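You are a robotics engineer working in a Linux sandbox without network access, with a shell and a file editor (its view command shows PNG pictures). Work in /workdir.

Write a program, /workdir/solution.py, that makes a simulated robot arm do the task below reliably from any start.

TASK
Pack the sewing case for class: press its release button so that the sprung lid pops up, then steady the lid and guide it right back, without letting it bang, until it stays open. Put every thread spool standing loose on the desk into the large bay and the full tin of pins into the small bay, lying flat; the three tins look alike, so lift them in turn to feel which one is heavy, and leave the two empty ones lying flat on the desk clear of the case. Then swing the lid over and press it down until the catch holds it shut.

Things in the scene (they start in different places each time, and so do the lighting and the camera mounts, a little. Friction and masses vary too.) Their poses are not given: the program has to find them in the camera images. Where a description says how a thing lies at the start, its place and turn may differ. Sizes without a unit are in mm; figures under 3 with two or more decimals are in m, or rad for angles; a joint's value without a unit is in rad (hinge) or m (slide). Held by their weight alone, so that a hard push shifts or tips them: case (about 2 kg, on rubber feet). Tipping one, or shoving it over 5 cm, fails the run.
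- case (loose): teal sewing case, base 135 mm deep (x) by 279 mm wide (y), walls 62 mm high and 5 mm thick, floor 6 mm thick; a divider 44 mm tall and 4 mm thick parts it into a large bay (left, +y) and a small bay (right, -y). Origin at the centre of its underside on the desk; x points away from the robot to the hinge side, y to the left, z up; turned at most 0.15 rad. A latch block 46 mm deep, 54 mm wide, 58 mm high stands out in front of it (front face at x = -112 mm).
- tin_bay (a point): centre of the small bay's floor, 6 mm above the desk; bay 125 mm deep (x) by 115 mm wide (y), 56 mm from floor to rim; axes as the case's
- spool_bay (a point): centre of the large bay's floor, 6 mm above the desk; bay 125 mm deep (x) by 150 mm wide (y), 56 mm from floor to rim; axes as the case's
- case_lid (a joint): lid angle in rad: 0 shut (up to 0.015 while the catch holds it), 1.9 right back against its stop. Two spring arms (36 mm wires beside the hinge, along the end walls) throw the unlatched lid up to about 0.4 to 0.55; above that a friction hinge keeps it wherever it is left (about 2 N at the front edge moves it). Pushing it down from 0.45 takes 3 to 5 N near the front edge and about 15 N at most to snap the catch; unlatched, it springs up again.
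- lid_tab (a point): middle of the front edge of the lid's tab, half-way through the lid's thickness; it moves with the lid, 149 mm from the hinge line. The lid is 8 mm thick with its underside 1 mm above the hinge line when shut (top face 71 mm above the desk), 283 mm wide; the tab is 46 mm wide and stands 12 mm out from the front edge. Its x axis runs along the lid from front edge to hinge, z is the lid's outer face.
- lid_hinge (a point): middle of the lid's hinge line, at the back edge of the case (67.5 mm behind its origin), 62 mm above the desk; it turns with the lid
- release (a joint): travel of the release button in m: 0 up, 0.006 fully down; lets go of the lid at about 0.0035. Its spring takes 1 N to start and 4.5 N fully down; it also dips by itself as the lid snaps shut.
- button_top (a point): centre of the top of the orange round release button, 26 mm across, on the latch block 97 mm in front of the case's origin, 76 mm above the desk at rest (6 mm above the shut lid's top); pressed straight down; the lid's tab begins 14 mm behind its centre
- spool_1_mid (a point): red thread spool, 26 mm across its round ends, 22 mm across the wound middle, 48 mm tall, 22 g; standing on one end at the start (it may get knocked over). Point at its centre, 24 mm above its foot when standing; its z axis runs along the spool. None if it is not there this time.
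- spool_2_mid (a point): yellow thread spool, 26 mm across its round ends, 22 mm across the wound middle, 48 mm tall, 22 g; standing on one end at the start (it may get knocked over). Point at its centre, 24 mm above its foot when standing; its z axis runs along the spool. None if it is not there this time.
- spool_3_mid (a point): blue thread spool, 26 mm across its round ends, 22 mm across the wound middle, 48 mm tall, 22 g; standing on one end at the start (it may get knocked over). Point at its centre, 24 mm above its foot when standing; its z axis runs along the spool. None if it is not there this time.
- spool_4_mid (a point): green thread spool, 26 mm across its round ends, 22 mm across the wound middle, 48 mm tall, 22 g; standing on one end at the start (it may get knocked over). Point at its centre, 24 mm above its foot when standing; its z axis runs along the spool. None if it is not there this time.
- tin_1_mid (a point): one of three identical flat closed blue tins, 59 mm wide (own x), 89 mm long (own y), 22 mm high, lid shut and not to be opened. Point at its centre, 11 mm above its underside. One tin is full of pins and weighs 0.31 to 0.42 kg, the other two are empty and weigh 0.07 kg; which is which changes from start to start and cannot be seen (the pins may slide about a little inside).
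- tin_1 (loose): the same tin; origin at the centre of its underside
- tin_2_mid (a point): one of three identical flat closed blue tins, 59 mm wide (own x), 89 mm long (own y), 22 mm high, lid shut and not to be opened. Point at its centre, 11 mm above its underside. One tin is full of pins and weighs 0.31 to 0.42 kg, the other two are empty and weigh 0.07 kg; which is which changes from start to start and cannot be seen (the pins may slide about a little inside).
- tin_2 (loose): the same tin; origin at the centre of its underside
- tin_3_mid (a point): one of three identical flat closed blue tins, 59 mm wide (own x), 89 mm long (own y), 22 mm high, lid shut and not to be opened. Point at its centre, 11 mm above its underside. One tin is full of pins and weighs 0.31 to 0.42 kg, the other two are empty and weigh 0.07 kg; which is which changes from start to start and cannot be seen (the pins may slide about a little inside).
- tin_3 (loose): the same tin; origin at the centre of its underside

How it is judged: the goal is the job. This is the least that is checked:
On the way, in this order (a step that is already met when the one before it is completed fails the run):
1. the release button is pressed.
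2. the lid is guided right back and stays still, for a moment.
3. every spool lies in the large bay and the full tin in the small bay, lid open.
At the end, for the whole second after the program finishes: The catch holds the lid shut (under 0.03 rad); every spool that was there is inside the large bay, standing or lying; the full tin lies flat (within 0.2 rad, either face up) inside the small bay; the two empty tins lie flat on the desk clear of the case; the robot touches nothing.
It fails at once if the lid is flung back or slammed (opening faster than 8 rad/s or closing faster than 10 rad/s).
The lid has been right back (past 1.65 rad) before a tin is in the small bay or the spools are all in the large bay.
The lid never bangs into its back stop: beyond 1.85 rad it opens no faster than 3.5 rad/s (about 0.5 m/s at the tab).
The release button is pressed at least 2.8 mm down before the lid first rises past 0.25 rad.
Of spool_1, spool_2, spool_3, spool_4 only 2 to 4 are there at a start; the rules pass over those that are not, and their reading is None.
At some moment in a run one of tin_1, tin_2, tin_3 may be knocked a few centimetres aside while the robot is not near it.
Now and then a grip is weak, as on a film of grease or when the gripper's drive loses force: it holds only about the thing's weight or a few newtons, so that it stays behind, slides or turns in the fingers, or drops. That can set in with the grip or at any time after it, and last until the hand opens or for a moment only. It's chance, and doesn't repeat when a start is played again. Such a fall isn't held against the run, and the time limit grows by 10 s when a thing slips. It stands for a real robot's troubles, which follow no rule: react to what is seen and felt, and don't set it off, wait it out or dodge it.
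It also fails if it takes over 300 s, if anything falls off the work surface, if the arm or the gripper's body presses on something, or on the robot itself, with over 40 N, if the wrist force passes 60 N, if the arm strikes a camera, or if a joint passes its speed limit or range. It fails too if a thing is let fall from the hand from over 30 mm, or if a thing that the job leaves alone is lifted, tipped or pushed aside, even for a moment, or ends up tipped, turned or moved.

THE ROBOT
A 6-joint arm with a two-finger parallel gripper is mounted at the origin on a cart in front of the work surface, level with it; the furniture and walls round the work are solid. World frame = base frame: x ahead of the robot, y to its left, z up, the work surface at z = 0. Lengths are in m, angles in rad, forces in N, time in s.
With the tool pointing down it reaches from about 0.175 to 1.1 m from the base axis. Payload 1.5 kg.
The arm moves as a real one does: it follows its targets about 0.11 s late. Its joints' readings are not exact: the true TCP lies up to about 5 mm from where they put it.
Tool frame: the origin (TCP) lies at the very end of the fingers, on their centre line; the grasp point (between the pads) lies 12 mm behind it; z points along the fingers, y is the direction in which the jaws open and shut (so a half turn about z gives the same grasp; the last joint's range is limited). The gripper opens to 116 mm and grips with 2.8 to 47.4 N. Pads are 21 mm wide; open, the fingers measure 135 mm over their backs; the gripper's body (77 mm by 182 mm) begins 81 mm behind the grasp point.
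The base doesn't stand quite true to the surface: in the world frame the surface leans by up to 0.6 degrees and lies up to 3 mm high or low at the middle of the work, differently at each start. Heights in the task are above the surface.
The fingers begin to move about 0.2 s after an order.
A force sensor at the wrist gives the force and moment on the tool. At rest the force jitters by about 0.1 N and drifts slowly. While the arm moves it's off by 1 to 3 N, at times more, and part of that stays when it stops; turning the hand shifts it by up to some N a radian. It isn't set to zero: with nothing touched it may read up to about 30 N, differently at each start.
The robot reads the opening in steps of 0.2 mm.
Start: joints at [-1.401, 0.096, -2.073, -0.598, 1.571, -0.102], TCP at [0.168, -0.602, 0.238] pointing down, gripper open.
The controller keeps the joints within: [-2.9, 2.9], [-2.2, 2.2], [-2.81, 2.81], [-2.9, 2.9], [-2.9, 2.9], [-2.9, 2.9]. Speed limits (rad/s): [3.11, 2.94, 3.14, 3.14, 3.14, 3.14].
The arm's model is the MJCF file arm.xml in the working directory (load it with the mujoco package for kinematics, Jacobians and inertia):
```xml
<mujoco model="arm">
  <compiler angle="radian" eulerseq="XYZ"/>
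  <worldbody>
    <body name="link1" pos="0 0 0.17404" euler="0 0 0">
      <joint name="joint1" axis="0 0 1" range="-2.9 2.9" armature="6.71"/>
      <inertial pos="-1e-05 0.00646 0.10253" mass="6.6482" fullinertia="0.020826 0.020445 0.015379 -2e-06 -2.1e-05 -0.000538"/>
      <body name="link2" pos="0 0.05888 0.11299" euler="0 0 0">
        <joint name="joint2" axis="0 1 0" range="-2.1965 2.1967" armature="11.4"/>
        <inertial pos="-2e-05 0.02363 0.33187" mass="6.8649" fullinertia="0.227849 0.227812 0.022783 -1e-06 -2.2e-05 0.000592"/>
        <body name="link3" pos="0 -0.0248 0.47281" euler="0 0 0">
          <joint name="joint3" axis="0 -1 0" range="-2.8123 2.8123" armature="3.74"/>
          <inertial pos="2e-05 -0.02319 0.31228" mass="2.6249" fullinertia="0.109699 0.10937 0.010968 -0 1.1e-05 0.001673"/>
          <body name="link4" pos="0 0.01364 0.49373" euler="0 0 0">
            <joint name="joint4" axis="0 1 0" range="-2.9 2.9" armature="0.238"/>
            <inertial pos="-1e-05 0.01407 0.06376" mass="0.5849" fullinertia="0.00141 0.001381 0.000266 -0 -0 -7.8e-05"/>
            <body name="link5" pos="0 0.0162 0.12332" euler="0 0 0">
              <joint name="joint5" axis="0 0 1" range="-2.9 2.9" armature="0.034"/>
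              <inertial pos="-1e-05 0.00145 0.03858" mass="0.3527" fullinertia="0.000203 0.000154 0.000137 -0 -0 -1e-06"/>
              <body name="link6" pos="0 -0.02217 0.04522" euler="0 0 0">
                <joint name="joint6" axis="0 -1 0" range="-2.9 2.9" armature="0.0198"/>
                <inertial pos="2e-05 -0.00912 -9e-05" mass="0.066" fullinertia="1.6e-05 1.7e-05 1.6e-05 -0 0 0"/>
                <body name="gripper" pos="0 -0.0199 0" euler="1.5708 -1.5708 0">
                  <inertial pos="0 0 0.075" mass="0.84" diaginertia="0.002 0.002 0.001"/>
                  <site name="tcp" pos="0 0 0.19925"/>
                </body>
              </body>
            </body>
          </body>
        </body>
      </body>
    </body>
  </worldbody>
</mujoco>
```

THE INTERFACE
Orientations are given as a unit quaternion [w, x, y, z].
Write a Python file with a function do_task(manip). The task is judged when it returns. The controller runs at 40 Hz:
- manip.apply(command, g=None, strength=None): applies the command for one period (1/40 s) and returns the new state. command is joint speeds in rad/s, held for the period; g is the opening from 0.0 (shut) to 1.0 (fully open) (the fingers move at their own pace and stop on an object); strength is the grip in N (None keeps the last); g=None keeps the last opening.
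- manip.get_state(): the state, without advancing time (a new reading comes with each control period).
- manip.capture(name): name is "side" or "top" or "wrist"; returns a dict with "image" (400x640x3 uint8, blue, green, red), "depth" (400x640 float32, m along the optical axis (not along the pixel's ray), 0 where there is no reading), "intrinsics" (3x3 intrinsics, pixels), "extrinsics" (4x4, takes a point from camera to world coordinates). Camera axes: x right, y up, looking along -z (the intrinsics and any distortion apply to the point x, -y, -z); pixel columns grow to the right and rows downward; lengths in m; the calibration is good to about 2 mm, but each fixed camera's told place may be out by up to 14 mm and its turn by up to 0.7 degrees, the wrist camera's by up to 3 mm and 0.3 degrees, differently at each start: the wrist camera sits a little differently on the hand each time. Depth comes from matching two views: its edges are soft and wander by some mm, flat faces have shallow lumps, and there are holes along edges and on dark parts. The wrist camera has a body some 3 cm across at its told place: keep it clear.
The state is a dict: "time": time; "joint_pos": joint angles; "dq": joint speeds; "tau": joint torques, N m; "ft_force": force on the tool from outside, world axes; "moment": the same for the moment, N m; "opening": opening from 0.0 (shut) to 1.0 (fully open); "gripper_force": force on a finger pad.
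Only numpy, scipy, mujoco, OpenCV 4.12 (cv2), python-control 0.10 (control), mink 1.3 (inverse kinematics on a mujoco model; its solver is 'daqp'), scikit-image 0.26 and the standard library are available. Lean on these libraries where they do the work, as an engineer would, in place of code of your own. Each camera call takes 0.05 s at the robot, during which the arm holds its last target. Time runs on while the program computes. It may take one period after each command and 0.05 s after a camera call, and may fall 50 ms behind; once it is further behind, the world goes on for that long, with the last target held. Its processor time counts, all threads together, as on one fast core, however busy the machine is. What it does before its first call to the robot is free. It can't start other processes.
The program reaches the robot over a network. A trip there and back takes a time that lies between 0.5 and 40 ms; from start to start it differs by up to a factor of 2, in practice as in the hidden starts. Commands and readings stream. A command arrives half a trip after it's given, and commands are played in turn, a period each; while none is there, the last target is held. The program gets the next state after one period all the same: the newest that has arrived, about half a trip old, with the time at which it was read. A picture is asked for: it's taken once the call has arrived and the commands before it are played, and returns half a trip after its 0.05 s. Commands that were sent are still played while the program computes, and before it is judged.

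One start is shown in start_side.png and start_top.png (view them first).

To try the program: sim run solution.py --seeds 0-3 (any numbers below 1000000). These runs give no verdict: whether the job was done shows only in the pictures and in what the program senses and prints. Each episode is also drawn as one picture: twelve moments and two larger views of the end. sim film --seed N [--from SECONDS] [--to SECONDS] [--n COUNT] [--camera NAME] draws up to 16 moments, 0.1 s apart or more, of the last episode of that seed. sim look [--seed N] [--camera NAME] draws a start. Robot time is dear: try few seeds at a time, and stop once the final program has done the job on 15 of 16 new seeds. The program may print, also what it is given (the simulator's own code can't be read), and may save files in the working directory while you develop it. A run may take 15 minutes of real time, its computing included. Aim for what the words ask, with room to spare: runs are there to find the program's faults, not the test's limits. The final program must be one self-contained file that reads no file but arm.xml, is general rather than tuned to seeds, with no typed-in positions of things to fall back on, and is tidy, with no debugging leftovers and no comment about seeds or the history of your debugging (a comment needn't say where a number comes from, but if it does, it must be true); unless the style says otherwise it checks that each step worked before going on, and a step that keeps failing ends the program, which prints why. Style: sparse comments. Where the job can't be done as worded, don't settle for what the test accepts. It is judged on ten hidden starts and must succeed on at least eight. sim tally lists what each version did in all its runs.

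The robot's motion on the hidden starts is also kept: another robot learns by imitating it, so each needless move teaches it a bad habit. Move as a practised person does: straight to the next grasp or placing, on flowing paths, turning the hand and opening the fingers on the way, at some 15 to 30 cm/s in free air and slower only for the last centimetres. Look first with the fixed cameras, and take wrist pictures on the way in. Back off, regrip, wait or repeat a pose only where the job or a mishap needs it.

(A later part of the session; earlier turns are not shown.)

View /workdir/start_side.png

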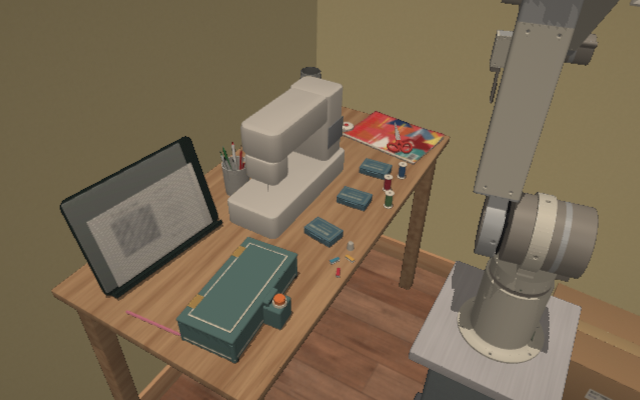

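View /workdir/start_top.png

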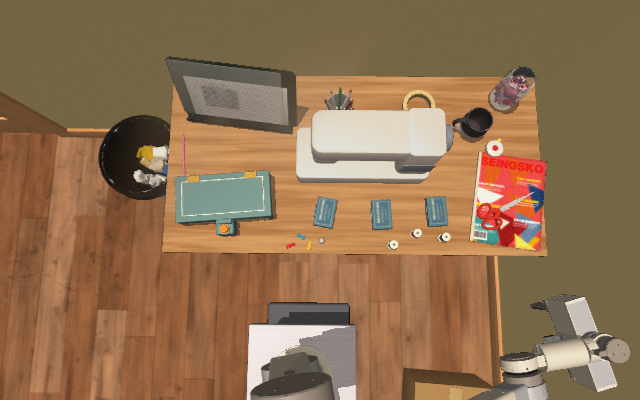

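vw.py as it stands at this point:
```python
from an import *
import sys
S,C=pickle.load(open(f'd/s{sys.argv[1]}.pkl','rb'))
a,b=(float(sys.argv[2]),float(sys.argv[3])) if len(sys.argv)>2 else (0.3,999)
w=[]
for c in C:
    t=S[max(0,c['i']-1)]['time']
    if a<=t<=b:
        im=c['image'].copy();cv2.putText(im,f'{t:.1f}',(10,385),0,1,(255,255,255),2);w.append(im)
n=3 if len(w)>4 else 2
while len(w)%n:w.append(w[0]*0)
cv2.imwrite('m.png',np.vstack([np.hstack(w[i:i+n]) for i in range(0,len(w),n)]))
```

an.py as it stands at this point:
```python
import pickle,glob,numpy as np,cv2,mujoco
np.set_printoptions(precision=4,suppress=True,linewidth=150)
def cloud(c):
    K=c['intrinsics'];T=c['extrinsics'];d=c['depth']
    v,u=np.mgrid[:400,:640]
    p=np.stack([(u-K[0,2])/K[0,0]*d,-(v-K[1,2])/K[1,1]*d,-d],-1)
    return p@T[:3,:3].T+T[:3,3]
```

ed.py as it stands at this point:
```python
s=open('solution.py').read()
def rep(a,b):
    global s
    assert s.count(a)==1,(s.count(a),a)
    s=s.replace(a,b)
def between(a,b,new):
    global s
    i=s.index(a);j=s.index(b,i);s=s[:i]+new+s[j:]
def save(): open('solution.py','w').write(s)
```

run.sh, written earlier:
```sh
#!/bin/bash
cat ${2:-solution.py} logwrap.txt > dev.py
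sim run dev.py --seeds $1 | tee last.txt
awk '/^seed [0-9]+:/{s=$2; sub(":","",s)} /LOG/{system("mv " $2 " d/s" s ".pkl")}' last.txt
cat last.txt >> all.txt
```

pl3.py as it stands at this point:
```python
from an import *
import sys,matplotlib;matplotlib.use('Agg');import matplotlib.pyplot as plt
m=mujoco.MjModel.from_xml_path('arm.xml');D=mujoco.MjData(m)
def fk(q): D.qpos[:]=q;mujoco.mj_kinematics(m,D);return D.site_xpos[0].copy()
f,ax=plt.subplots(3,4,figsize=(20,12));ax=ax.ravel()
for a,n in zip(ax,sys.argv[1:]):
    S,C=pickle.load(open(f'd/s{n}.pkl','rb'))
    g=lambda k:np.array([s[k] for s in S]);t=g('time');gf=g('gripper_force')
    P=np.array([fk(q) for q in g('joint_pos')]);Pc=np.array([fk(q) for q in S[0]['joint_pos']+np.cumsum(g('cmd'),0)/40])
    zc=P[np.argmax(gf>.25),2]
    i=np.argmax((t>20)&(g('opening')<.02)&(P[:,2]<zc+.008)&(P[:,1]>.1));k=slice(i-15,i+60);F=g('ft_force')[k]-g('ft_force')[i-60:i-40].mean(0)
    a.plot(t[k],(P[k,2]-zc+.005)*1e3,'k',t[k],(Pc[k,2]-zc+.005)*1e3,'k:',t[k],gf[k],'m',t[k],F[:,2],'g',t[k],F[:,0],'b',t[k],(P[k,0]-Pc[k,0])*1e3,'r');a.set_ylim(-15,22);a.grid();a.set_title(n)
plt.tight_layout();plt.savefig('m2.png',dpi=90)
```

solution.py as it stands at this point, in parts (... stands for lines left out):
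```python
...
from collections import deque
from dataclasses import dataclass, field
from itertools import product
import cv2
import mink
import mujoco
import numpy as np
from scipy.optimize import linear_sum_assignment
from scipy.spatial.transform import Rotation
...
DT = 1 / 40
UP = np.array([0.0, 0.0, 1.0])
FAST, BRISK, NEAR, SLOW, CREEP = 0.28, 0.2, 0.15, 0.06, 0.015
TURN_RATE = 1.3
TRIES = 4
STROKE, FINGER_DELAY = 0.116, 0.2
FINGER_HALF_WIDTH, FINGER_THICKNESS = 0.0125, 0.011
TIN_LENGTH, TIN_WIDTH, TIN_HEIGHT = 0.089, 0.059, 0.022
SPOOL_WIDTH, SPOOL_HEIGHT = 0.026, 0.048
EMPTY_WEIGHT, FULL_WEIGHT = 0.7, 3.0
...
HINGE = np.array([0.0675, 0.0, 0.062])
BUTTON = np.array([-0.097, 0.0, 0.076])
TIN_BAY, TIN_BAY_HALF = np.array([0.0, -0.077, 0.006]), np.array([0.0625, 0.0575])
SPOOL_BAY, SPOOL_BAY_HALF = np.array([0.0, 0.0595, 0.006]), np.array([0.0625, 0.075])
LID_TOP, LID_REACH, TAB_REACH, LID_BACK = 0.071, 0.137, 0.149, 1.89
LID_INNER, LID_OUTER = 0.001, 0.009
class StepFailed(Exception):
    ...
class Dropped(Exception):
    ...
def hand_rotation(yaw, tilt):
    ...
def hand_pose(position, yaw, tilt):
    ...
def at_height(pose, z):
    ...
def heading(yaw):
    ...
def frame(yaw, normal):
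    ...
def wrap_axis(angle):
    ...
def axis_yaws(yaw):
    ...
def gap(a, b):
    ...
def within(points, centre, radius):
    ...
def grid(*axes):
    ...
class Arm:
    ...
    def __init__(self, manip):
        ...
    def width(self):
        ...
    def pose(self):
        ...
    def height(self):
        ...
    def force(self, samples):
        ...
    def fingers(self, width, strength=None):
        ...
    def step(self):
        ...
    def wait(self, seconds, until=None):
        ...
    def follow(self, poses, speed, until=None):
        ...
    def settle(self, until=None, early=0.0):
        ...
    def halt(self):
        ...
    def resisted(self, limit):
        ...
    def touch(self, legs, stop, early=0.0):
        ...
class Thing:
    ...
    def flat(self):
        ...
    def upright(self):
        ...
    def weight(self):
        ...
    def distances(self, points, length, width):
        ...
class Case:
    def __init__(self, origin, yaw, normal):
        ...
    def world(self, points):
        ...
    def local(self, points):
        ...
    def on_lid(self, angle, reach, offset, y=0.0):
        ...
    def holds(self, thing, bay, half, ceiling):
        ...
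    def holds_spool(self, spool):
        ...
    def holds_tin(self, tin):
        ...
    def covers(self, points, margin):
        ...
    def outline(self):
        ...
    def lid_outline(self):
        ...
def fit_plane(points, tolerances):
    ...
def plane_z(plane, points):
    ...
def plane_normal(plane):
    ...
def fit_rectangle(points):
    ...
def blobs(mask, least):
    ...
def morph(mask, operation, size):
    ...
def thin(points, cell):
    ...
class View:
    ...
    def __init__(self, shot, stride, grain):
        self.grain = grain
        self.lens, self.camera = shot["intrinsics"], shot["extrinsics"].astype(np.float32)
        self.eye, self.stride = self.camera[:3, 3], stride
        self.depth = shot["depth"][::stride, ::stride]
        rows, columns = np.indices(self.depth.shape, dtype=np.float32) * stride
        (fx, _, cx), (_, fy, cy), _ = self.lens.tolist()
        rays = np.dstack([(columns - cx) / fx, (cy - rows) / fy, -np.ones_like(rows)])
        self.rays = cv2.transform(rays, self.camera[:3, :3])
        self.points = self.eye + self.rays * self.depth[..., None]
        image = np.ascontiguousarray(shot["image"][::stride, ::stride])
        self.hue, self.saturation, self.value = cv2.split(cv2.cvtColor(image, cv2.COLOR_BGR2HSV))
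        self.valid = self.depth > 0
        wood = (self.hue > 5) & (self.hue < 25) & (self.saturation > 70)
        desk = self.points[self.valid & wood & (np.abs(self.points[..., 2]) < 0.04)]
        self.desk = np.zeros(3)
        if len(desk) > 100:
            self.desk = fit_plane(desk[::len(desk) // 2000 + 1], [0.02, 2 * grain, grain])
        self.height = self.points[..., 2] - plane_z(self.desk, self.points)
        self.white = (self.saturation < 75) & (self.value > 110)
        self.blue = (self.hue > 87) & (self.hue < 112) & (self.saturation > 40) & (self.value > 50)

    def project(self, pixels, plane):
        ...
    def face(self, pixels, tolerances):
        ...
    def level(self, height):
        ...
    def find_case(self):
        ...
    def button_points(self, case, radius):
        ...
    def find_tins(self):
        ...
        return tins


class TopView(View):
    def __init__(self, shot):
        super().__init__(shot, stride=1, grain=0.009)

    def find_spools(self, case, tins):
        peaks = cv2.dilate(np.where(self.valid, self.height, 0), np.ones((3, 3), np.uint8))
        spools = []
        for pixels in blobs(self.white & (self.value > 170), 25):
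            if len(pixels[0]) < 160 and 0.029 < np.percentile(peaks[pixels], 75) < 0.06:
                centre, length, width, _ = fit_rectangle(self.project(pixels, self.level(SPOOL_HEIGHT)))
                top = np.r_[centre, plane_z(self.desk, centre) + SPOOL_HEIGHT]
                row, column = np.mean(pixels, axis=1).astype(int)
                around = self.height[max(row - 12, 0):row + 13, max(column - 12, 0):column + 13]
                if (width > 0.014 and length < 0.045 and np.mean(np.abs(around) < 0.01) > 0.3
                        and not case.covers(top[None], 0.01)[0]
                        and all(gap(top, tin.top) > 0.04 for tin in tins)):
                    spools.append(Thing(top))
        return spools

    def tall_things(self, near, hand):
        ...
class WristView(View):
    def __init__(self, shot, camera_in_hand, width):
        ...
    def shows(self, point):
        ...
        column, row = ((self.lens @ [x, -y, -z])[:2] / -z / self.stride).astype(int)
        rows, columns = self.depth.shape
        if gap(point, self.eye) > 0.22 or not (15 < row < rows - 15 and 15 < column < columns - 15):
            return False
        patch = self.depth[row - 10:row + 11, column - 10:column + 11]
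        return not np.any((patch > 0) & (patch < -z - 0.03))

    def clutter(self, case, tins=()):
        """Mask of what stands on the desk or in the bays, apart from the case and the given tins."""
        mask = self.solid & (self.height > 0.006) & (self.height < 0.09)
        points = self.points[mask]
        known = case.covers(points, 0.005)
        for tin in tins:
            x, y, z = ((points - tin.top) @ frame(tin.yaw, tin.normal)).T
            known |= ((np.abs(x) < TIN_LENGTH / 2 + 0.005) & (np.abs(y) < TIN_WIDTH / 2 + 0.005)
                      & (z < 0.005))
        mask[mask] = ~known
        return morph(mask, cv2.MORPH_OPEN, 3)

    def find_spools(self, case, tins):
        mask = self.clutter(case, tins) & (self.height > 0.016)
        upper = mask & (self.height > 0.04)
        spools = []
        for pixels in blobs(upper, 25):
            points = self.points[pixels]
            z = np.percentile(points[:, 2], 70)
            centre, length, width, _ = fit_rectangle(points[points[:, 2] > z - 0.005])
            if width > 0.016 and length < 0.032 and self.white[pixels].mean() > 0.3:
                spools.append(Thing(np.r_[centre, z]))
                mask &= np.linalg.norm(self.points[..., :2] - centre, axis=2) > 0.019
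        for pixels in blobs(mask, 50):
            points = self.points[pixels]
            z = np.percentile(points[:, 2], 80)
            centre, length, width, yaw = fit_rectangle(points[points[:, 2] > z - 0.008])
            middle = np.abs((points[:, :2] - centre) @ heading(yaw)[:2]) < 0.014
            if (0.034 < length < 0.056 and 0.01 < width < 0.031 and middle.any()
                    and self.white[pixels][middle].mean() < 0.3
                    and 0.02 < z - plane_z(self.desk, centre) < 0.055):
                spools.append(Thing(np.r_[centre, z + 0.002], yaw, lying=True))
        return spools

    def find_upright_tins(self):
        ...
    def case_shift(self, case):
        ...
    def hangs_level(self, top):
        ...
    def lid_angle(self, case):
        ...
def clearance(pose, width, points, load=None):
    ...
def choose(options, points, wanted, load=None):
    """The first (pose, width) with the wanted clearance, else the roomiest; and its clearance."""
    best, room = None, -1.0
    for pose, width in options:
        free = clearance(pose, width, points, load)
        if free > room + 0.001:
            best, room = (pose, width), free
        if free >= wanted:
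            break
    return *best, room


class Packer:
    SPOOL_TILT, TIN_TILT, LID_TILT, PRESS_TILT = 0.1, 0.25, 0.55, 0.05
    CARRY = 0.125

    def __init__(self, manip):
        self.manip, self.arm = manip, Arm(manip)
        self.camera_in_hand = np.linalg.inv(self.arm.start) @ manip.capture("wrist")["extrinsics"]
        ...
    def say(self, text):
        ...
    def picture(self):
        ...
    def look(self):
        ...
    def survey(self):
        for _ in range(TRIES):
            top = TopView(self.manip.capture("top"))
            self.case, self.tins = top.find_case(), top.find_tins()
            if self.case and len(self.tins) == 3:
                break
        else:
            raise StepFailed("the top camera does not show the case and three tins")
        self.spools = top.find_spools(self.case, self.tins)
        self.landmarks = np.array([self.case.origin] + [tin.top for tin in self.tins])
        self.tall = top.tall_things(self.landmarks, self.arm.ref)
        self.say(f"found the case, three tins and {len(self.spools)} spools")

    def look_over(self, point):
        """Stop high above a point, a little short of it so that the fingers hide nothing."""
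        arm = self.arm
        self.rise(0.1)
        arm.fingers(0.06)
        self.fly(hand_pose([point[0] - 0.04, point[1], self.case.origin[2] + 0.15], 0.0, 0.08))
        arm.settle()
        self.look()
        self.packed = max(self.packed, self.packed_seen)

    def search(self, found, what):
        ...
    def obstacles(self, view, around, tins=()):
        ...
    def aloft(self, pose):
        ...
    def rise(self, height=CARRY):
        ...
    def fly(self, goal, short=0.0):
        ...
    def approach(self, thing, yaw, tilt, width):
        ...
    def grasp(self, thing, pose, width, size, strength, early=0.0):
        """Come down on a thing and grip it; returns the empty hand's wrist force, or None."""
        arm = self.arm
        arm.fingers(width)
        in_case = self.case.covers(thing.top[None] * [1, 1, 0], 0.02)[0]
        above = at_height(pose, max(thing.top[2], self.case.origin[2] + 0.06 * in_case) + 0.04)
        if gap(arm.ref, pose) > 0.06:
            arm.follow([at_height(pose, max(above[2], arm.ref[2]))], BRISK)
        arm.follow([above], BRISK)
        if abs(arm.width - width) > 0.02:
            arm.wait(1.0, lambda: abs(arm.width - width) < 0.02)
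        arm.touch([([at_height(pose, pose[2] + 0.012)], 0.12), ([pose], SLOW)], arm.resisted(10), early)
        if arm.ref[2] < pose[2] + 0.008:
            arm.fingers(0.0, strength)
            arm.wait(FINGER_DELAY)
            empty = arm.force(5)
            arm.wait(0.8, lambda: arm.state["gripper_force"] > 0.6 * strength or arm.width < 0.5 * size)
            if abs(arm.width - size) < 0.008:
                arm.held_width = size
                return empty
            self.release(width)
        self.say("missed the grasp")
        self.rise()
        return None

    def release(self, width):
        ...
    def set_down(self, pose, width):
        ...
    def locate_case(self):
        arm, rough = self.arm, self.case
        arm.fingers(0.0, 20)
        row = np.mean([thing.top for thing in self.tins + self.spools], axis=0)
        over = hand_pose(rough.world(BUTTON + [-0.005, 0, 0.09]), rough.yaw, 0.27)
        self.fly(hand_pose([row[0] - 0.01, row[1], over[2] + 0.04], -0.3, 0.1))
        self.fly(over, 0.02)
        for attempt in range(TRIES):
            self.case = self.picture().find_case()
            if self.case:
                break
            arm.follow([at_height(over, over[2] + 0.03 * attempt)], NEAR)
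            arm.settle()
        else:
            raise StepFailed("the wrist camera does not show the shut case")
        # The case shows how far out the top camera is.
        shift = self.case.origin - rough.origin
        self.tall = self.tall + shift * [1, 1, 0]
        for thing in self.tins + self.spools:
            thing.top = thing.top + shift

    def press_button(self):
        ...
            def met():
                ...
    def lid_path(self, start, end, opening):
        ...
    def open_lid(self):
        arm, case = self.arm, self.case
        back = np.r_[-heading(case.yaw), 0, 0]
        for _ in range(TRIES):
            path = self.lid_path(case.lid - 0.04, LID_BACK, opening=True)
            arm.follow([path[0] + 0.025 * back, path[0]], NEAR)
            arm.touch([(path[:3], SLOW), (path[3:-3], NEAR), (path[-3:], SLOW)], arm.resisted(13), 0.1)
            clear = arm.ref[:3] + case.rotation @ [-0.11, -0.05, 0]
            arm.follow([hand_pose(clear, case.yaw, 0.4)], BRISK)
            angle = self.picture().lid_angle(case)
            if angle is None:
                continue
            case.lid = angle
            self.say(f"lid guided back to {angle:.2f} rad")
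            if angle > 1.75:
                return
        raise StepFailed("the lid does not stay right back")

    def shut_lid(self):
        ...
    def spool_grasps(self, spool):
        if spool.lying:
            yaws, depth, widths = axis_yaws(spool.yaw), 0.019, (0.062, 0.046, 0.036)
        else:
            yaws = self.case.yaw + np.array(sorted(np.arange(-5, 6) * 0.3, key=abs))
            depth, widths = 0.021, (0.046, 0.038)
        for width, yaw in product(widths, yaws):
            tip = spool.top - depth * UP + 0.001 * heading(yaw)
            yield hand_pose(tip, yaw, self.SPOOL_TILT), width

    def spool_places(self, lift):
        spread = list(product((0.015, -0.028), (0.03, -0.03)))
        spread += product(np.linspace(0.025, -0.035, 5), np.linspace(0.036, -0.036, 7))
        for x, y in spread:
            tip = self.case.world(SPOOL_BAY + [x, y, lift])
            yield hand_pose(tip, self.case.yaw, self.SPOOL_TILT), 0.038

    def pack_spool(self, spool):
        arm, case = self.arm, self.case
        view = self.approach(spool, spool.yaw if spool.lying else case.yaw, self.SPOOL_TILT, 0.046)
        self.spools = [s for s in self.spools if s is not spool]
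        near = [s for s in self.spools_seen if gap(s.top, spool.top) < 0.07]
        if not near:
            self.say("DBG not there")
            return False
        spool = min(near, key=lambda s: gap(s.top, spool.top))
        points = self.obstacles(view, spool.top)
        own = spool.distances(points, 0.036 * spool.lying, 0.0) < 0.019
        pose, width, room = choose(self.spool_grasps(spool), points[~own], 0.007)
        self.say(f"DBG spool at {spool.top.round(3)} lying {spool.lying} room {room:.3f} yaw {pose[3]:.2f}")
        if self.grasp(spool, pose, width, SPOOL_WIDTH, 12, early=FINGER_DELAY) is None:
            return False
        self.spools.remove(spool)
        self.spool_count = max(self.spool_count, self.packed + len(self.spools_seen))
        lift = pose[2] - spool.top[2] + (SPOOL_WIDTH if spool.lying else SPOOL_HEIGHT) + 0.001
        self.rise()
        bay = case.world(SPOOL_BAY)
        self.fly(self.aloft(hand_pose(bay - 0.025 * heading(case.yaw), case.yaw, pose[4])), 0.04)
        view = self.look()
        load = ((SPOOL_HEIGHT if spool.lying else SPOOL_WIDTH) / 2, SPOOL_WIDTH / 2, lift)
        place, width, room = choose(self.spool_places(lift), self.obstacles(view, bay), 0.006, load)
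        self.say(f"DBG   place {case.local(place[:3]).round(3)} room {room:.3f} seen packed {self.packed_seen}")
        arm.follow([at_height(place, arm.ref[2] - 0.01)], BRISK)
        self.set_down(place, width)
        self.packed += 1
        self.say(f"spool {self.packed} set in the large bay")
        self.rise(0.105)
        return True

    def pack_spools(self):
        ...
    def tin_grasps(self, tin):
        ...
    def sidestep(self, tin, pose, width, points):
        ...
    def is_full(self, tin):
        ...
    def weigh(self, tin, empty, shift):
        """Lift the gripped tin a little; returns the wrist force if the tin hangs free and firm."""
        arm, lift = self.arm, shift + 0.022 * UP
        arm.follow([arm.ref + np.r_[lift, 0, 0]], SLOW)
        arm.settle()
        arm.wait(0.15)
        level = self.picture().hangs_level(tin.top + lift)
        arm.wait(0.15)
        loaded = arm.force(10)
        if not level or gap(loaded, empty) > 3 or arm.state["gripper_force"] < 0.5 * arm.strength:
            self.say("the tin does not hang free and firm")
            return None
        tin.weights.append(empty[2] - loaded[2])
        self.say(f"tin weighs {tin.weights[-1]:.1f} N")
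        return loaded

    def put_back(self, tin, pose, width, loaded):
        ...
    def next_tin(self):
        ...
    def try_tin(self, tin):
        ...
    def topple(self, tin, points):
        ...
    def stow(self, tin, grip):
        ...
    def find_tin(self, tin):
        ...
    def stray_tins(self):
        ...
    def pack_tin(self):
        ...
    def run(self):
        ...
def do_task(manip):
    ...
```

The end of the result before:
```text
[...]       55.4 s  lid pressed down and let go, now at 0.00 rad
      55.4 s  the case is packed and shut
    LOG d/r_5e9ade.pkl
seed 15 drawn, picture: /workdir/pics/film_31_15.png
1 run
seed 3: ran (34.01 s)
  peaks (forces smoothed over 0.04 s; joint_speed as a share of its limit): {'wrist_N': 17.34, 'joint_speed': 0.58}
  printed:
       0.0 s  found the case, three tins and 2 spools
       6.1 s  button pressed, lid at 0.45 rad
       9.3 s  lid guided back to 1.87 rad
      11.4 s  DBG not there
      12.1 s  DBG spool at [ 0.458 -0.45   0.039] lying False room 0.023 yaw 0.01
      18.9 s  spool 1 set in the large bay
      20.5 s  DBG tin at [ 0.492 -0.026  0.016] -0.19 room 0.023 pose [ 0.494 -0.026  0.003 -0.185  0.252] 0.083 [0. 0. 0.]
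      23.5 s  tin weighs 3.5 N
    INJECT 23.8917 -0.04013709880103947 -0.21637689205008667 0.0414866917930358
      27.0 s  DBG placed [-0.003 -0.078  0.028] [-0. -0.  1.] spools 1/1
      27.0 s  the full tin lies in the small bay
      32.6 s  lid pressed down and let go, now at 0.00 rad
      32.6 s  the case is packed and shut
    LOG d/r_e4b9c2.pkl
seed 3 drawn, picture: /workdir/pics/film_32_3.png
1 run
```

```bash
cd /workdir; python vw.py 3 11 13; cp m.png m3.png;  python vw.py 13 10 11.5; python -c "
import cv2,numpy as np;cv2.imwrite('m.png',np.vstack([cv2.imread('m3.png'),cv2.imread('m.png')]))"
cat > t6.py <<'E'
from an import *
import solution as s,replay,sys,io,contextlib
o=s.WristView.find_spools
def fs(v,case,tins):
    m=v.clutter(case,tins)&(v.height>.04)
    print('view',v.eye)
    for px in s.blobs(m,10):
        p=v.points[px]
        if len(p)<400: z=np.percentile(p[:,2],70);print('   ',len(p),s.fit_rectangle(p[p[:,2]>z-.005])[:3],z,v.white[px].mean(),np.median(v.value[px]),np.median(v.saturation[px]))
    return o(v,case,tins)
s.WristView.find_spools=fs
try: s.do_task(replay.M(sys.argv[1]))
except Exception as e: print(e)
E
python t6.py 3 | head -16; python t6.py 13 | head -14
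```

View /workdir/m.png

```text
   0.2 s  found the case, three tins and 2 spools
   5.5 s  DBG contact -0.0047
   6.1 s  button pressed, lid at 0.45 rad
   9.3 s  lid guided back to 1.87 rad
view [ 0.436  -0.2582  0.308 ]
    245 (array([ 0.5751, -0.2873]), 0.15031436157226563, 0.0031079792976379393) 0.03740527 1.0 128.0 34.0
    128 (array([ 0.4572, -0.4484]), 0.02026419448852539, 0.020109020233154296) 0.038187273 0.8984375 251.0 21.0
    61 (array([ 0.3816, -0.3094]), 0.018039262771606446, 0.013901541709899903) 0.039284945 1.0 132.0 42.0
  11.4 s  DBG not there
view [ 0.4633 -0.3998  0.3014]
    92 (array([ 0.4584, -0.4496]), 0.019257883071899413, 0.017073204040527343) 0.038663764 0.9891304347826086 252.0 18.0
    39 (array([ 0.3904, -0.3065]), 0.016247100830078125, 0.00882447910308838) 0.039305557 0.9487179487179487 127.0 43.0
  12.1 s  DBG spool at [ 0.458 -0.45   0.039] lying False room 0.023 yaw 0.01
view [0.5539 0.1329 0.3051]
  16.9 s  DBG   place [0.015 0.09  0.034] room 0.011 seen packed 0
  18.9 s  spool 1 set in the large bay
   0.2 s  found the case, three tins and 3 spools
   5.3 s  DBG contact -0.0032
   6.0 s  button pressed, lid at 0.46 rad
   9.0 s  lid guided back to 1.87 rad
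view [ 0.4675 -0.0904  0.3168]
    30 (array([ 0.4093, -0.1296]), 0.017134395599365235, 0.007593130111694336) 0.044984013 1.0 164.0 41.5
    36 (array([ 0.3999, -0.1356]), 0.017041566848754883, 0.008333715438842773) 0.045112863 1.0 248.0 21.0
    116 (array([ 0.4114, -0.3017]), 0.02399879264831543, 0.01864904022216797) 0.04429096 0.9396551724137931 245.0 24.0
    102 (array([ 0.3987, -0.2076]), 0.019912303924560545, 0.019262535095214844) 0.04475159 0.9803921568627451 248.0 23.0
  10.5 s  DBG not there
view [ 0.4472 -0.1491  0.3065]
    15 (array([ 0.4056, -0.1258]), 0.007111130714416504, 0.003522725820541382) 0.04481247 1.0 169.0 41.0
    46 (array([ 0.4026, -0.1361]), 0.016329931259155273, 0.012047983169555665) 0.04476683 1.0 168.0 41.0
    125 (array([ 0.4124, -0.3002]), 0.021046186447143556, 0.019485363006591795) 0.04426223 0.968 249.0 20.0
```

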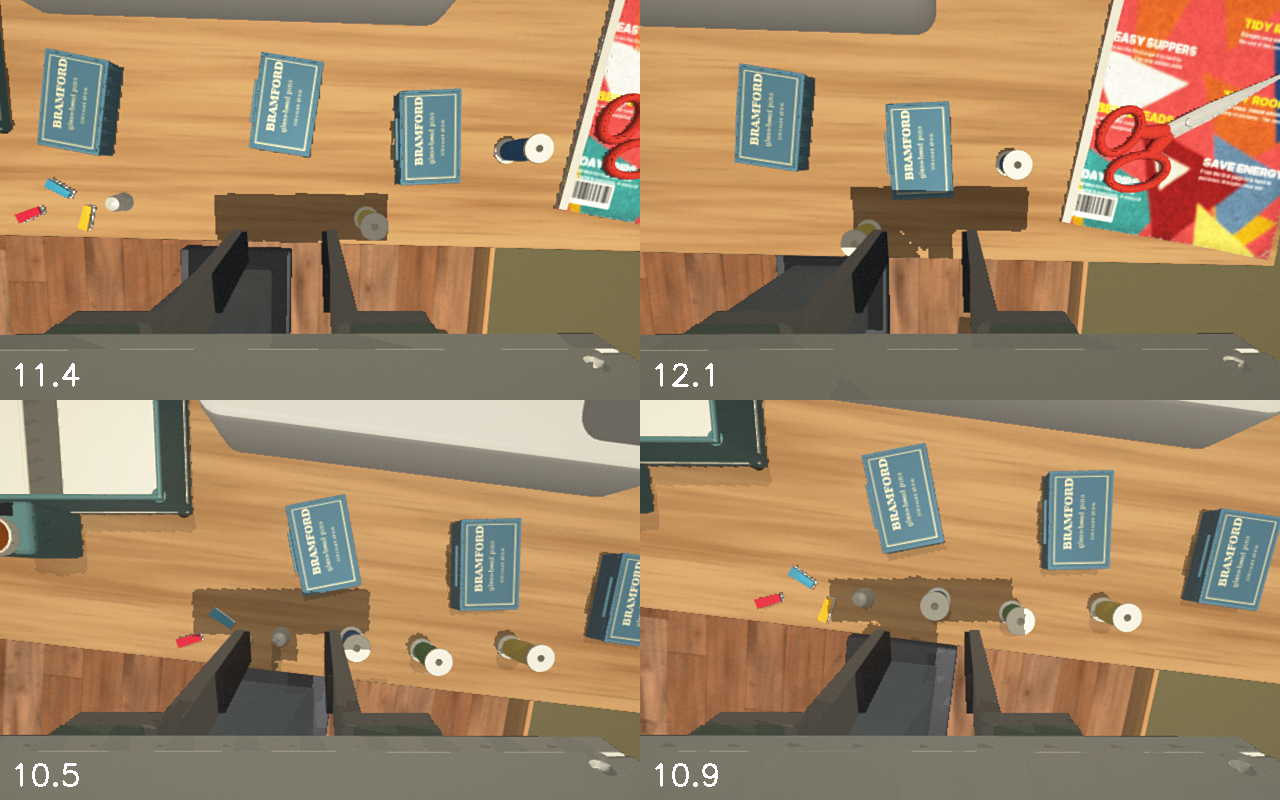

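```bash
cd /workdir; python - <<'E'
from ed import *
rep("self.white = (self.saturation < 75) & (self.value > 110)","self.white = (self.saturation < 80) & (self.value > 70)")
between("        mask = self.clutter(case, tins) & (self.height > 0.016)","        for pixels in blobs(mask, 50)",'''        ends = self.valid & self.white & (self.height > 0.038) & (self.height < 0.09)
        ends[ends] = ~case.covers(self.points[ends], 0.003)
        mask = self.clutter(case, tins) & (self.height > 0.016)
        spools = []
        for pixels in blobs(ends, 30):
            heights = self.points[pixels][:, 2]
            z = np.percentile(heights, 70)
            top = self.project(pixels, [0, 0, z])[heights > z - 0.007]
            centre, length, width, _ = fit_rectangle(top)
            if width > 0.017 and length < 0.032:
                spools.append(Thing(np.r_[centre, z]))
                mask &= np.linalg.norm(self.points[..., :2] - centre, axis=2) > 0.019
''')
rep('''        self.spools = [s for s in self.spools if s is not spool]
        near = [s for s in self.spools_seen if gap(s.top, spool.top) < 0.07]
        if not near:
            self.say("DBG not there")
            return False
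''','''        near = [s for s in self.spools_seen if gap(s.top, spool.top) < 0.035]
        if not near:
            self.say("a spool is not where it was")
            self.spools = [s for s in self.spools if s is not spool]
            self.look_over(spool.top)
            return False
''')
rep('''        self.say(f"spool {self.packed} set in the large bay")
''','''        self.say(f"spool {self.packed} set in the large bay")
        if not self.spools:
            self.recount()
''')
rep('''    def look_over(''','''    def recount(self):
        """Let the top camera say whether any spool still stands on the desk."""
        top = TopView(self.manip.capture("top"))
        self.spools = [Thing(spool.top + self.top_error) for spool in top.find_spools(self.top_case)]

    def look_over(''')
rep("    def find_spools(self, case, tins):\n        peaks","    def find_spools(self, case):\n        tins = self.find_tins()\n        peaks")
rep("top.find_spools(self.case, self.tins)","top.find_spools(self.case)\n        self.top_case = self.case")
rep('''        shift = self.case.origin - rough.origin
        self.tall = self.tall + shift * [1, 1, 0]
        for thing in self.tins + self.spools:
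            thing.top = thing.top + shift
''','''        self.top_error = self.case.origin - rough.origin
        self.tall = self.tall + self.top_error * [1, 1, 0]
        for thing in self.tins + self.spools:
            thing.top = thing.top + self.top_error
''')
save()
E
cat > t7.py <<'E'
from an import *
import solution as s,sys
m=mujoco.MjModel.from_xml_path('arm.xml');D=mujoco.MjData(m)
def fk(q): D.qpos[:]=q;mujoco.mj_kinematics(m,D);return D.site_xpos[0].copy()
X=np.array([[ 0.0013,0.9701,0.2426,0.0724],[1,-0.001,-0.0011,0.0213],[-0.0008,0.2426,-0.9701,-0.1787],[0,0,0,1]])
for f in (sys.argv[1:] and [f'd/s{n}.pkl' for n in sys.argv[1:]]) or sorted(glob.glob('d/s*.pkl')):
    if f=='d/s5.pkl':continue
    S,C=pickle.load(open(f,'rb'));top=s.TopView(C[1]);tc=top.find_case();H=top.find_spools(tc)
    W=[c for c in C[2:] if c['name']=='wrist']
    V=[s.WristView(c,X,S[c['i']-1]['opening']*.116) for c in W];case=V[0].find_case();case.lid=1.87
    H=[h.top+case.origin-tc.origin for h in H];gone=[1e9]*len(H)
    for i in range(0,len(S),4):
        if S[i]['gripper_force']>8 and .018<S[i]['opening']*.116<.03:
            p=fk(S[i]['joint_pos'])
            for j,h in enumerate(H):
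                if s.gap(p,h)<.025 and p[2]<.04: gone[j]=min(gone[j],i)
    est=[[] for h in H];msg=[]
    for c,v in list(zip(W,V))[2:-1]:
        t=round(S[c['i']-1]['time'],1);P=[p for p in v.find_spools(case,v.find_tins()) if s.gap(p.top,v.eye)<.3 and not case.holds_spool(p)]
        for p in P:
            k=[j for j,h in enumerate(H) if s.gap(h,p.top)<.025 and c['i']<gone[j]]
            if k: est[k[0]].append(p.top)
            else: msg.append(f'EXTRA {t} {p.top.round(3)} {p.lying}')
        for j,h in enumerate(H):
            if c['i']<gone[j] and v.shows(h) and not any(s.gap(h,p.top)<.025 for p in P): msg.append(f'MISS {t} {h.round(3)}')
    print(f,len(H),[(np.ptp(e,axis=0)*1e3).round(1).tolist() for e in est if e],msg)
E
python t7.py
```

```text
d/s1.pkl 3 [[0.0, 0.0, 0.0], [0.0, 0.0, 0.0], [0.7, 2.8, 0.2]] []
d/s10.pkl 3 [[0.0, 0.0, 0.0], [1.7, 0.6, 0.2], [2.6, 3.3, 0.3]] []
d/s11.pkl 3 [[1.8, 0.6, 0.1], [0.0, 0.0, 0.0], [0.0, 0.0, 0.0]] []
d/s12.pkl 4 [[0.9, 0.8, 0.3], [2.1, 0.8, 0.6], [0.0, 0.0, 0.0], [0.5, 0.8, 0.3]] []
d/s13.pkl 3 [[2.7, 1.5, 0.1], [2.7, 0.7, 0.3], [1.7, 0.3, 0.1]] ['EXTRA 37.5 [ 0.529 -0.097  0.045] False']
d/s14.pkl 2 [[0.0, 0.0, 0.0], [0.0, 0.0, 0.0]] ['EXTRA 14.5 [0.479 0.017 0.02 ] True', 'EXTRA 15.3 [0.48  0.018 0.02 ] True']
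d/s15.pkl 2 [[0.0, 0.0, 0.0], [2.4, 0.1, 0.0]] ['EXTRA 14.7 [0.473 0.045 0.022] True', 'EXTRA 15.9 [0.472 0.045 0.022] True']
d/s16.pkl 4 [[2.4, 1.0, 0.2], [1.5, 1.1, 0.1], [0.0, 0.0, 0.0], [2.1, 0.9, 0.2]] []
d/s2.pkl 3 [[1.1, 1.4, 1.0], [2.4, 1.3, 0.8], [0.0, 0.0, 0.0]] []
d/s3.pkl 2 [[3.1, 1.0, 0.5], [0.0, 0.0, 0.0]] []
d/s4.pkl 4 [[0.2, 1.0, 0.2], [1.0, 0.4, 0.2], [0.0, 0.0, 0.0], [1.3, 1.9, 0.3]] []
d/s6.pkl 4 [[0.0, 0.0, 0.0], [0.7, 1.3, 0.4], [2.6, 0.3, 0.2], [0.1, 0.2, 0.0]] []
d/s7.pkl 3 [[0.0, 0.0, 0.0], [2.6, 0.2, 0.5], [1.1, 1.0, 0.2]] []
d/s8.pkl 3 [[0.0, 0.0, 0.0], [0.9, 1.1, 0.2], [2.1, 2.0, 0.5]] []
d/s9.pkl 4 [[3.4, 0.3, 0.2], [1.2, 0.4, 0.0], [0.0, 0.0, 0.0], [2.0, 0.8, 0.3]] []
```

```bash
cd /workdir; python - <<'E'
from ed import *
between("    def clutter(self","    def find_spools(self, case, tins)",'''    def unexplained(self, mask, case, tins):
        """The part of a mask that belongs neither to the case nor to the given tins."""
        mask = mask & (self.height < 0.09)
        points = self.points[mask]
        known = case.covers(points, 0.004)
        for tin in tins:
            x, y, z = ((points - tin.top) @ frame(tin.yaw, tin.normal)).T
            known |= ((np.abs(x) < TIN_LENGTH / 2 + 0.005) & (np.abs(y) < TIN_WIDTH / 2 + 0.005)
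                      & (z < 0.005))
        mask[mask] = ~known
        return mask

    def clutter(self, case, tins):
        mask = self.unexplained(self.solid & (self.height > 0.006), case, tins)
        return morph(mask, cv2.MORPH_OPEN, 3)

''')
rep('''        ends = self.valid & self.white & (self.height > 0.038) & (self.height < 0.09)
        ends[ends] = ~case.covers(self.points[ends], 0.003)
''','''        ends = self.unexplained(self.valid & self.white & (self.height > 0.038), case, tins)
''')
rep('''            self.look_over(spool.top)
''','''            if not any(s.lying for s in self.spools_seen):
                self.look_over(spool.top)
''')
rep("= 0.1, 0.25, 0.55, 0.05","= 0.16, 0.25, 0.55, 0.05")
rep("- depth * UP + 0.001 * heading(yaw)","- depth * UP + 0.002 * heading(yaw)")
rep("product((0.015, -0.028), (0.03, -0.03))","product((0.013, -0.028), (0.03, -0.03))")
rep("if angle > 1.75:","if angle > 1.8:")
rep('''            arm.wait(0.8, lambda: arm.state["gripper_force"] > 0.6 * strength or arm.width < 0.5 * size)
''','''            arm.wait(0.8, lambda: arm.width < 0.5 * size
                     or (arm.width < size + 0.002 and arm.state["gripper_force"] > 1))
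''')
rep('''        if not level or gap(loaded, empty) > 3 or arm.state["gripper_force"] < 0.5 * arm.strength:
''','''        rubbing = np.linalg.norm((loaded - empty)[:2]) > 3
        if not level or rubbing or arm.state["gripper_force"] < 0.5 * arm.strength:
''')
rep('''            self.case, self.tins = top.find_case(), top.find_tins()
''','''            self.case = top.find_case()
            self.tins = [Thing(tin.top, tin.yaw) for tin in top.find_tins()]
''')
save()
E
./run.sh 17-24 | grep -v "DBG spool at.*False room 0.0[1-9]\|DBG   place.*room 0.0[1-9]\|set in the\|DBG shift\|DBG contact\|LOG\|drawn"
```

```text
seed 17: ran (1.62 s)
  peaks (forces smoothed over 0.04 s; joint_speed as a share of its limit): {'wrist_N': 0.02, 'joint_speed': 0.0}
  printed:
       0.0 s  stopped: the top camera does not show the case and three tins
seed 18: ran (45.62 s)
  peaks (forces smoothed over 0.04 s; joint_speed as a share of its limit): {'wrist_N': 15.81, 'joint_speed': 0.45}
  printed:
       0.0 s  found the case, three tins and 2 spools
       6.1 s  button pressed, lid at 0.46 rad
       9.2 s  lid guided back to 1.86 rad
      26.3 s  DBG tin at [ 0.496 -0.091  0.02 ] -0.16 room 0.045 pose [ 0.498 -0.091  0.007 -0.159  0.25 ] 0.083 [0. 0. 0.]
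      29.3 s  tin weighs 1.2 N
      30.4 s  DBG second 1.1 N
      31.5 s  DBG tin at [ 0.458 -0.264  0.019] -0.07 room 0.071 pose [ 0.46  -0.265  0.006 -0.066  0.252] 0.083 [0. 0. 0.]
      34.4 s  tin weighs 3.0 N
      38.8 s  DBG placed [-0.002 -0.077  0.028] [-0.01  0.    1.  ] spools 2/2
      38.8 s  the full tin lies in the small bay
      44.2 s  lid pressed down and let go, now at 0.01 rad
      44.2 s  the case is packed and shut
seed 19: ran (59.35 s)
  peaks (forces smoothed over 0.04 s; joint_speed as a share of its limit): {'wrist_N': 15.77, 'joint_speed': 0.51}
  printed:
       0.0 s  found the case, three tins and 3 spools
       6.2 s  button pressed, lid at 0.45 rad
       9.3 s  lid guided back to 1.87 rad
      19.4 s  DBG tin moved [ 0.504 -0.406  0.015] [ 0.453 -0.416  0.015] -0.09
      28.5 s  DBG spool at [ 0.403 -0.462  0.04 ] lying False room 0.007 yaw 0.27
      37.5 s  DBG tin at [ 0.502 -0.052  0.018] -0.07 room 0.040 pose [ 0.504 -0.052  0.005 -0.069  0.252] 0.083 [0. 0. 0.]
      40.1 s  the tin slipped out
      40.1 s  DBG find tin
      41.4 s  DBG tin at [ 0.503 -0.051  0.018] -0.08 room 0.040 pose [ 0.505 -0.051  0.005 -0.082  0.252] 0.083 [0. 0. 0.]
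      44.2 s  the tin slipped out
      44.2 s  DBG find tin
      45.5 s  DBG tin at [ 0.503 -0.051  0.018] -0.09 room 0.040 pose [ 0.505 -0.051  0.005 -0.086  0.255] 0.083 [0. 0. 0.]
      48.7 s  tin weighs 3.9 N
      52.5 s  DBG placed [-0.003 -0.074  0.028] [-0.01 -0.01  1.  ] spools 3/3
      52.5 s  the full tin lies in the small bay
      58.0 s  lid pressed down and let go, now at 0.00 rad
      58.0 s  the case is packed and shut
seed 20: ran (1.62 s)
  peaks (forces smoothed over 0.04 s; joint_speed as a share of its limit): {'wrist_N': 0.02, 'joint_speed': 0.0}
  printed:
       0.0 s  stopped: the top camera does not show the case and three tins
seed 21: ran (48.03 s)
  peaks (forces smoothed over 0.04 s; joint_speed as a share of its limit): {'wrist_N': 15.41, 'joint_speed': 0.52}
  printed:
       0.0 s  found the case, three tins and 3 spools
       6.0 s  button pressed, lid at 0.47 rad
       9.1 s  lid guided back to 1.88 rad
      34.6 s  DBG tin at [ 0.5   -0.036  0.021] -0.12 room 0.027 pose [ 0.502 -0.037  0.008 -0.12   0.236] 0.083 [0. 0. 0.]
      37.7 s  tin weighs 4.1 N
      41.1 s  DBG placed [-0.002 -0.077  0.028] [0.01 0.01 1.  ] spools 3/3
      41.1 s  the full tin lies in the small bay
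      46.6 s  lid pressed down and let go, now at 0.01 rad
      46.6 s  the case is packed and shut
seed 22: ran (67.84 s)
  peaks (forces smoothed over 0.04 s; joint_speed as a share of its limit): {'wrist_N': 17.2, 'joint_speed': 0.57}
  printed:
       0.0 s  found the case, three tins and 4 spools
       5.7 s  button pressed, lid at 0.46 rad
       8.8 s  lid guided back to 1.87 rad
      24.1 s  DBG bow 0.020 0.042
      43.0 s  DBG tin at [ 0.5   -0.041  0.017] 0.07 room 0.036 pose [ 0.502 -0.041  0.004  0.07   0.239] 0.083 [0. 0. 0.]
      46.0 s  tin weighs 0.9 N
      47.1 s  DBG second 1.0 N
      48.2 s  DBG tin at [ 0.493 -0.221  0.018] -0.14 room 0.041 pose [ 0.495 -0.221  0.005 -0.137  0.243] 0.083 [0. 0. 0.]
      51.1 s  tin weighs 0.7 N
      52.2 s  DBG second 0.9 N
      53.3 s  DBG tin at [ 0.479 -0.386  0.018] 0.06 room 0.056 pose [ 0.48  -0.385  0.005  0.065  0.241] 0.083 [0. 0. 0.]
      56.2 s  tin weighs 3.7 N
      56.6 s  DBG bow 0.020 0.033
      60.8 s  DBG placed [ 0.001 -0.077  0.028] [0.01 0.01 1.  ] spools 3/4
      60.8 s  the full tin lies in the small bay
      66.5 s  lid pressed down and let go, now at 0.01 rad
      66.5 s  the case is packed and shut
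seed 23: ran (70.41 s)
  peaks (forces smoothed over 0.04 s; joint_speed as a share of its limit): {'wrist_N': 15.19, 'joint_speed': 0.46}
  printed:
       0.0 s  found the case, three tins and 4 spools
       6.3 s  button pressed, lid at 0.46 rad
       9.4 s  lid guided back to 1.86 rad
      19.3 s  DBG spool at [ 0.387 -0.242  0.047] lying False room 0.008 yaw -0.13
      45.4 s  DBG tin at [ 0.487 -0.088  0.021] -0.13 room 0.045 pose [ 0.489 -0.089  0.008 -0.131  0.245] 0.083 [0. 0. 0.]
      48.4 s  tin weighs 1.1 N
      49.5 s  DBG second 1.1 N
      50.6 s  DBG tin at [ 0.488 -0.264  0.022] -0.10 room 0.039 pose [ 0.49  -0.265  0.009 -0.095  0.245] 0.083 [0. 0. 0.]
      53.5 s  tin weighs 0.8 N
      54.6 s  DBG second 0.7 N
      55.6 s  DBG tin at [ 0.473 -0.423  0.023] -0.08 room 0.078 pose [ 0.475 -0.423  0.01  -0.077  0.245] 0.083 [0. 0. 0.]
      58.6 s  tin weighs 3.8 N
      63.6 s  DBG placed [-0.002 -0.076  0.028] [0.   0.01 1.  ] spools 3/4
      63.6 s  the full tin lies in the small bay
      69.0 s  lid pressed down and let go, now at 0.01 rad
      69.0 s  the case is packed and shut
seed 24: ran (46.03 s)
  peaks (forces smoothed over 0.04 s; joint_speed as a share of its limit): {'wrist_N': 17.13, 'joint_speed': 0.59}
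  printed:
       0.0 s  found the case, three tins and 2 spools
       6.0 s  button pressed, lid at 0.45 rad
       9.1 s  lid guided back to 1.89 rad
      26.8 s  DBG tin at [ 0.498 -0.068  0.019] -0.22 room 0.032 pose [ 0.5   -0.068  0.006 -0.224  0.249] 0.083 [0. 0. 0.]
      29.9 s  tin weighs 1.1 N
      31.0 s  DBG second 1.2 N
      31.9 s  DBG tin at [ 0.5   -0.217  0.018] -0.05 room 0.043 pose [ 0.502 -0.217  0.005 -0.051  0.251] 0.083 [0. 0. 0.]
      34.9 s  tin weighs 3.8 N
      39.0 s  DBG placed [-0.003 -0.074  0.028] [-0.   -0.01  1.  ] spools 2/2
      39.0 s  the full tin lies in the small bay
      44.6 s  lid pressed down and let go, now at -0.00 rad
      44.6 s  the case is packed and shut
8 run
```

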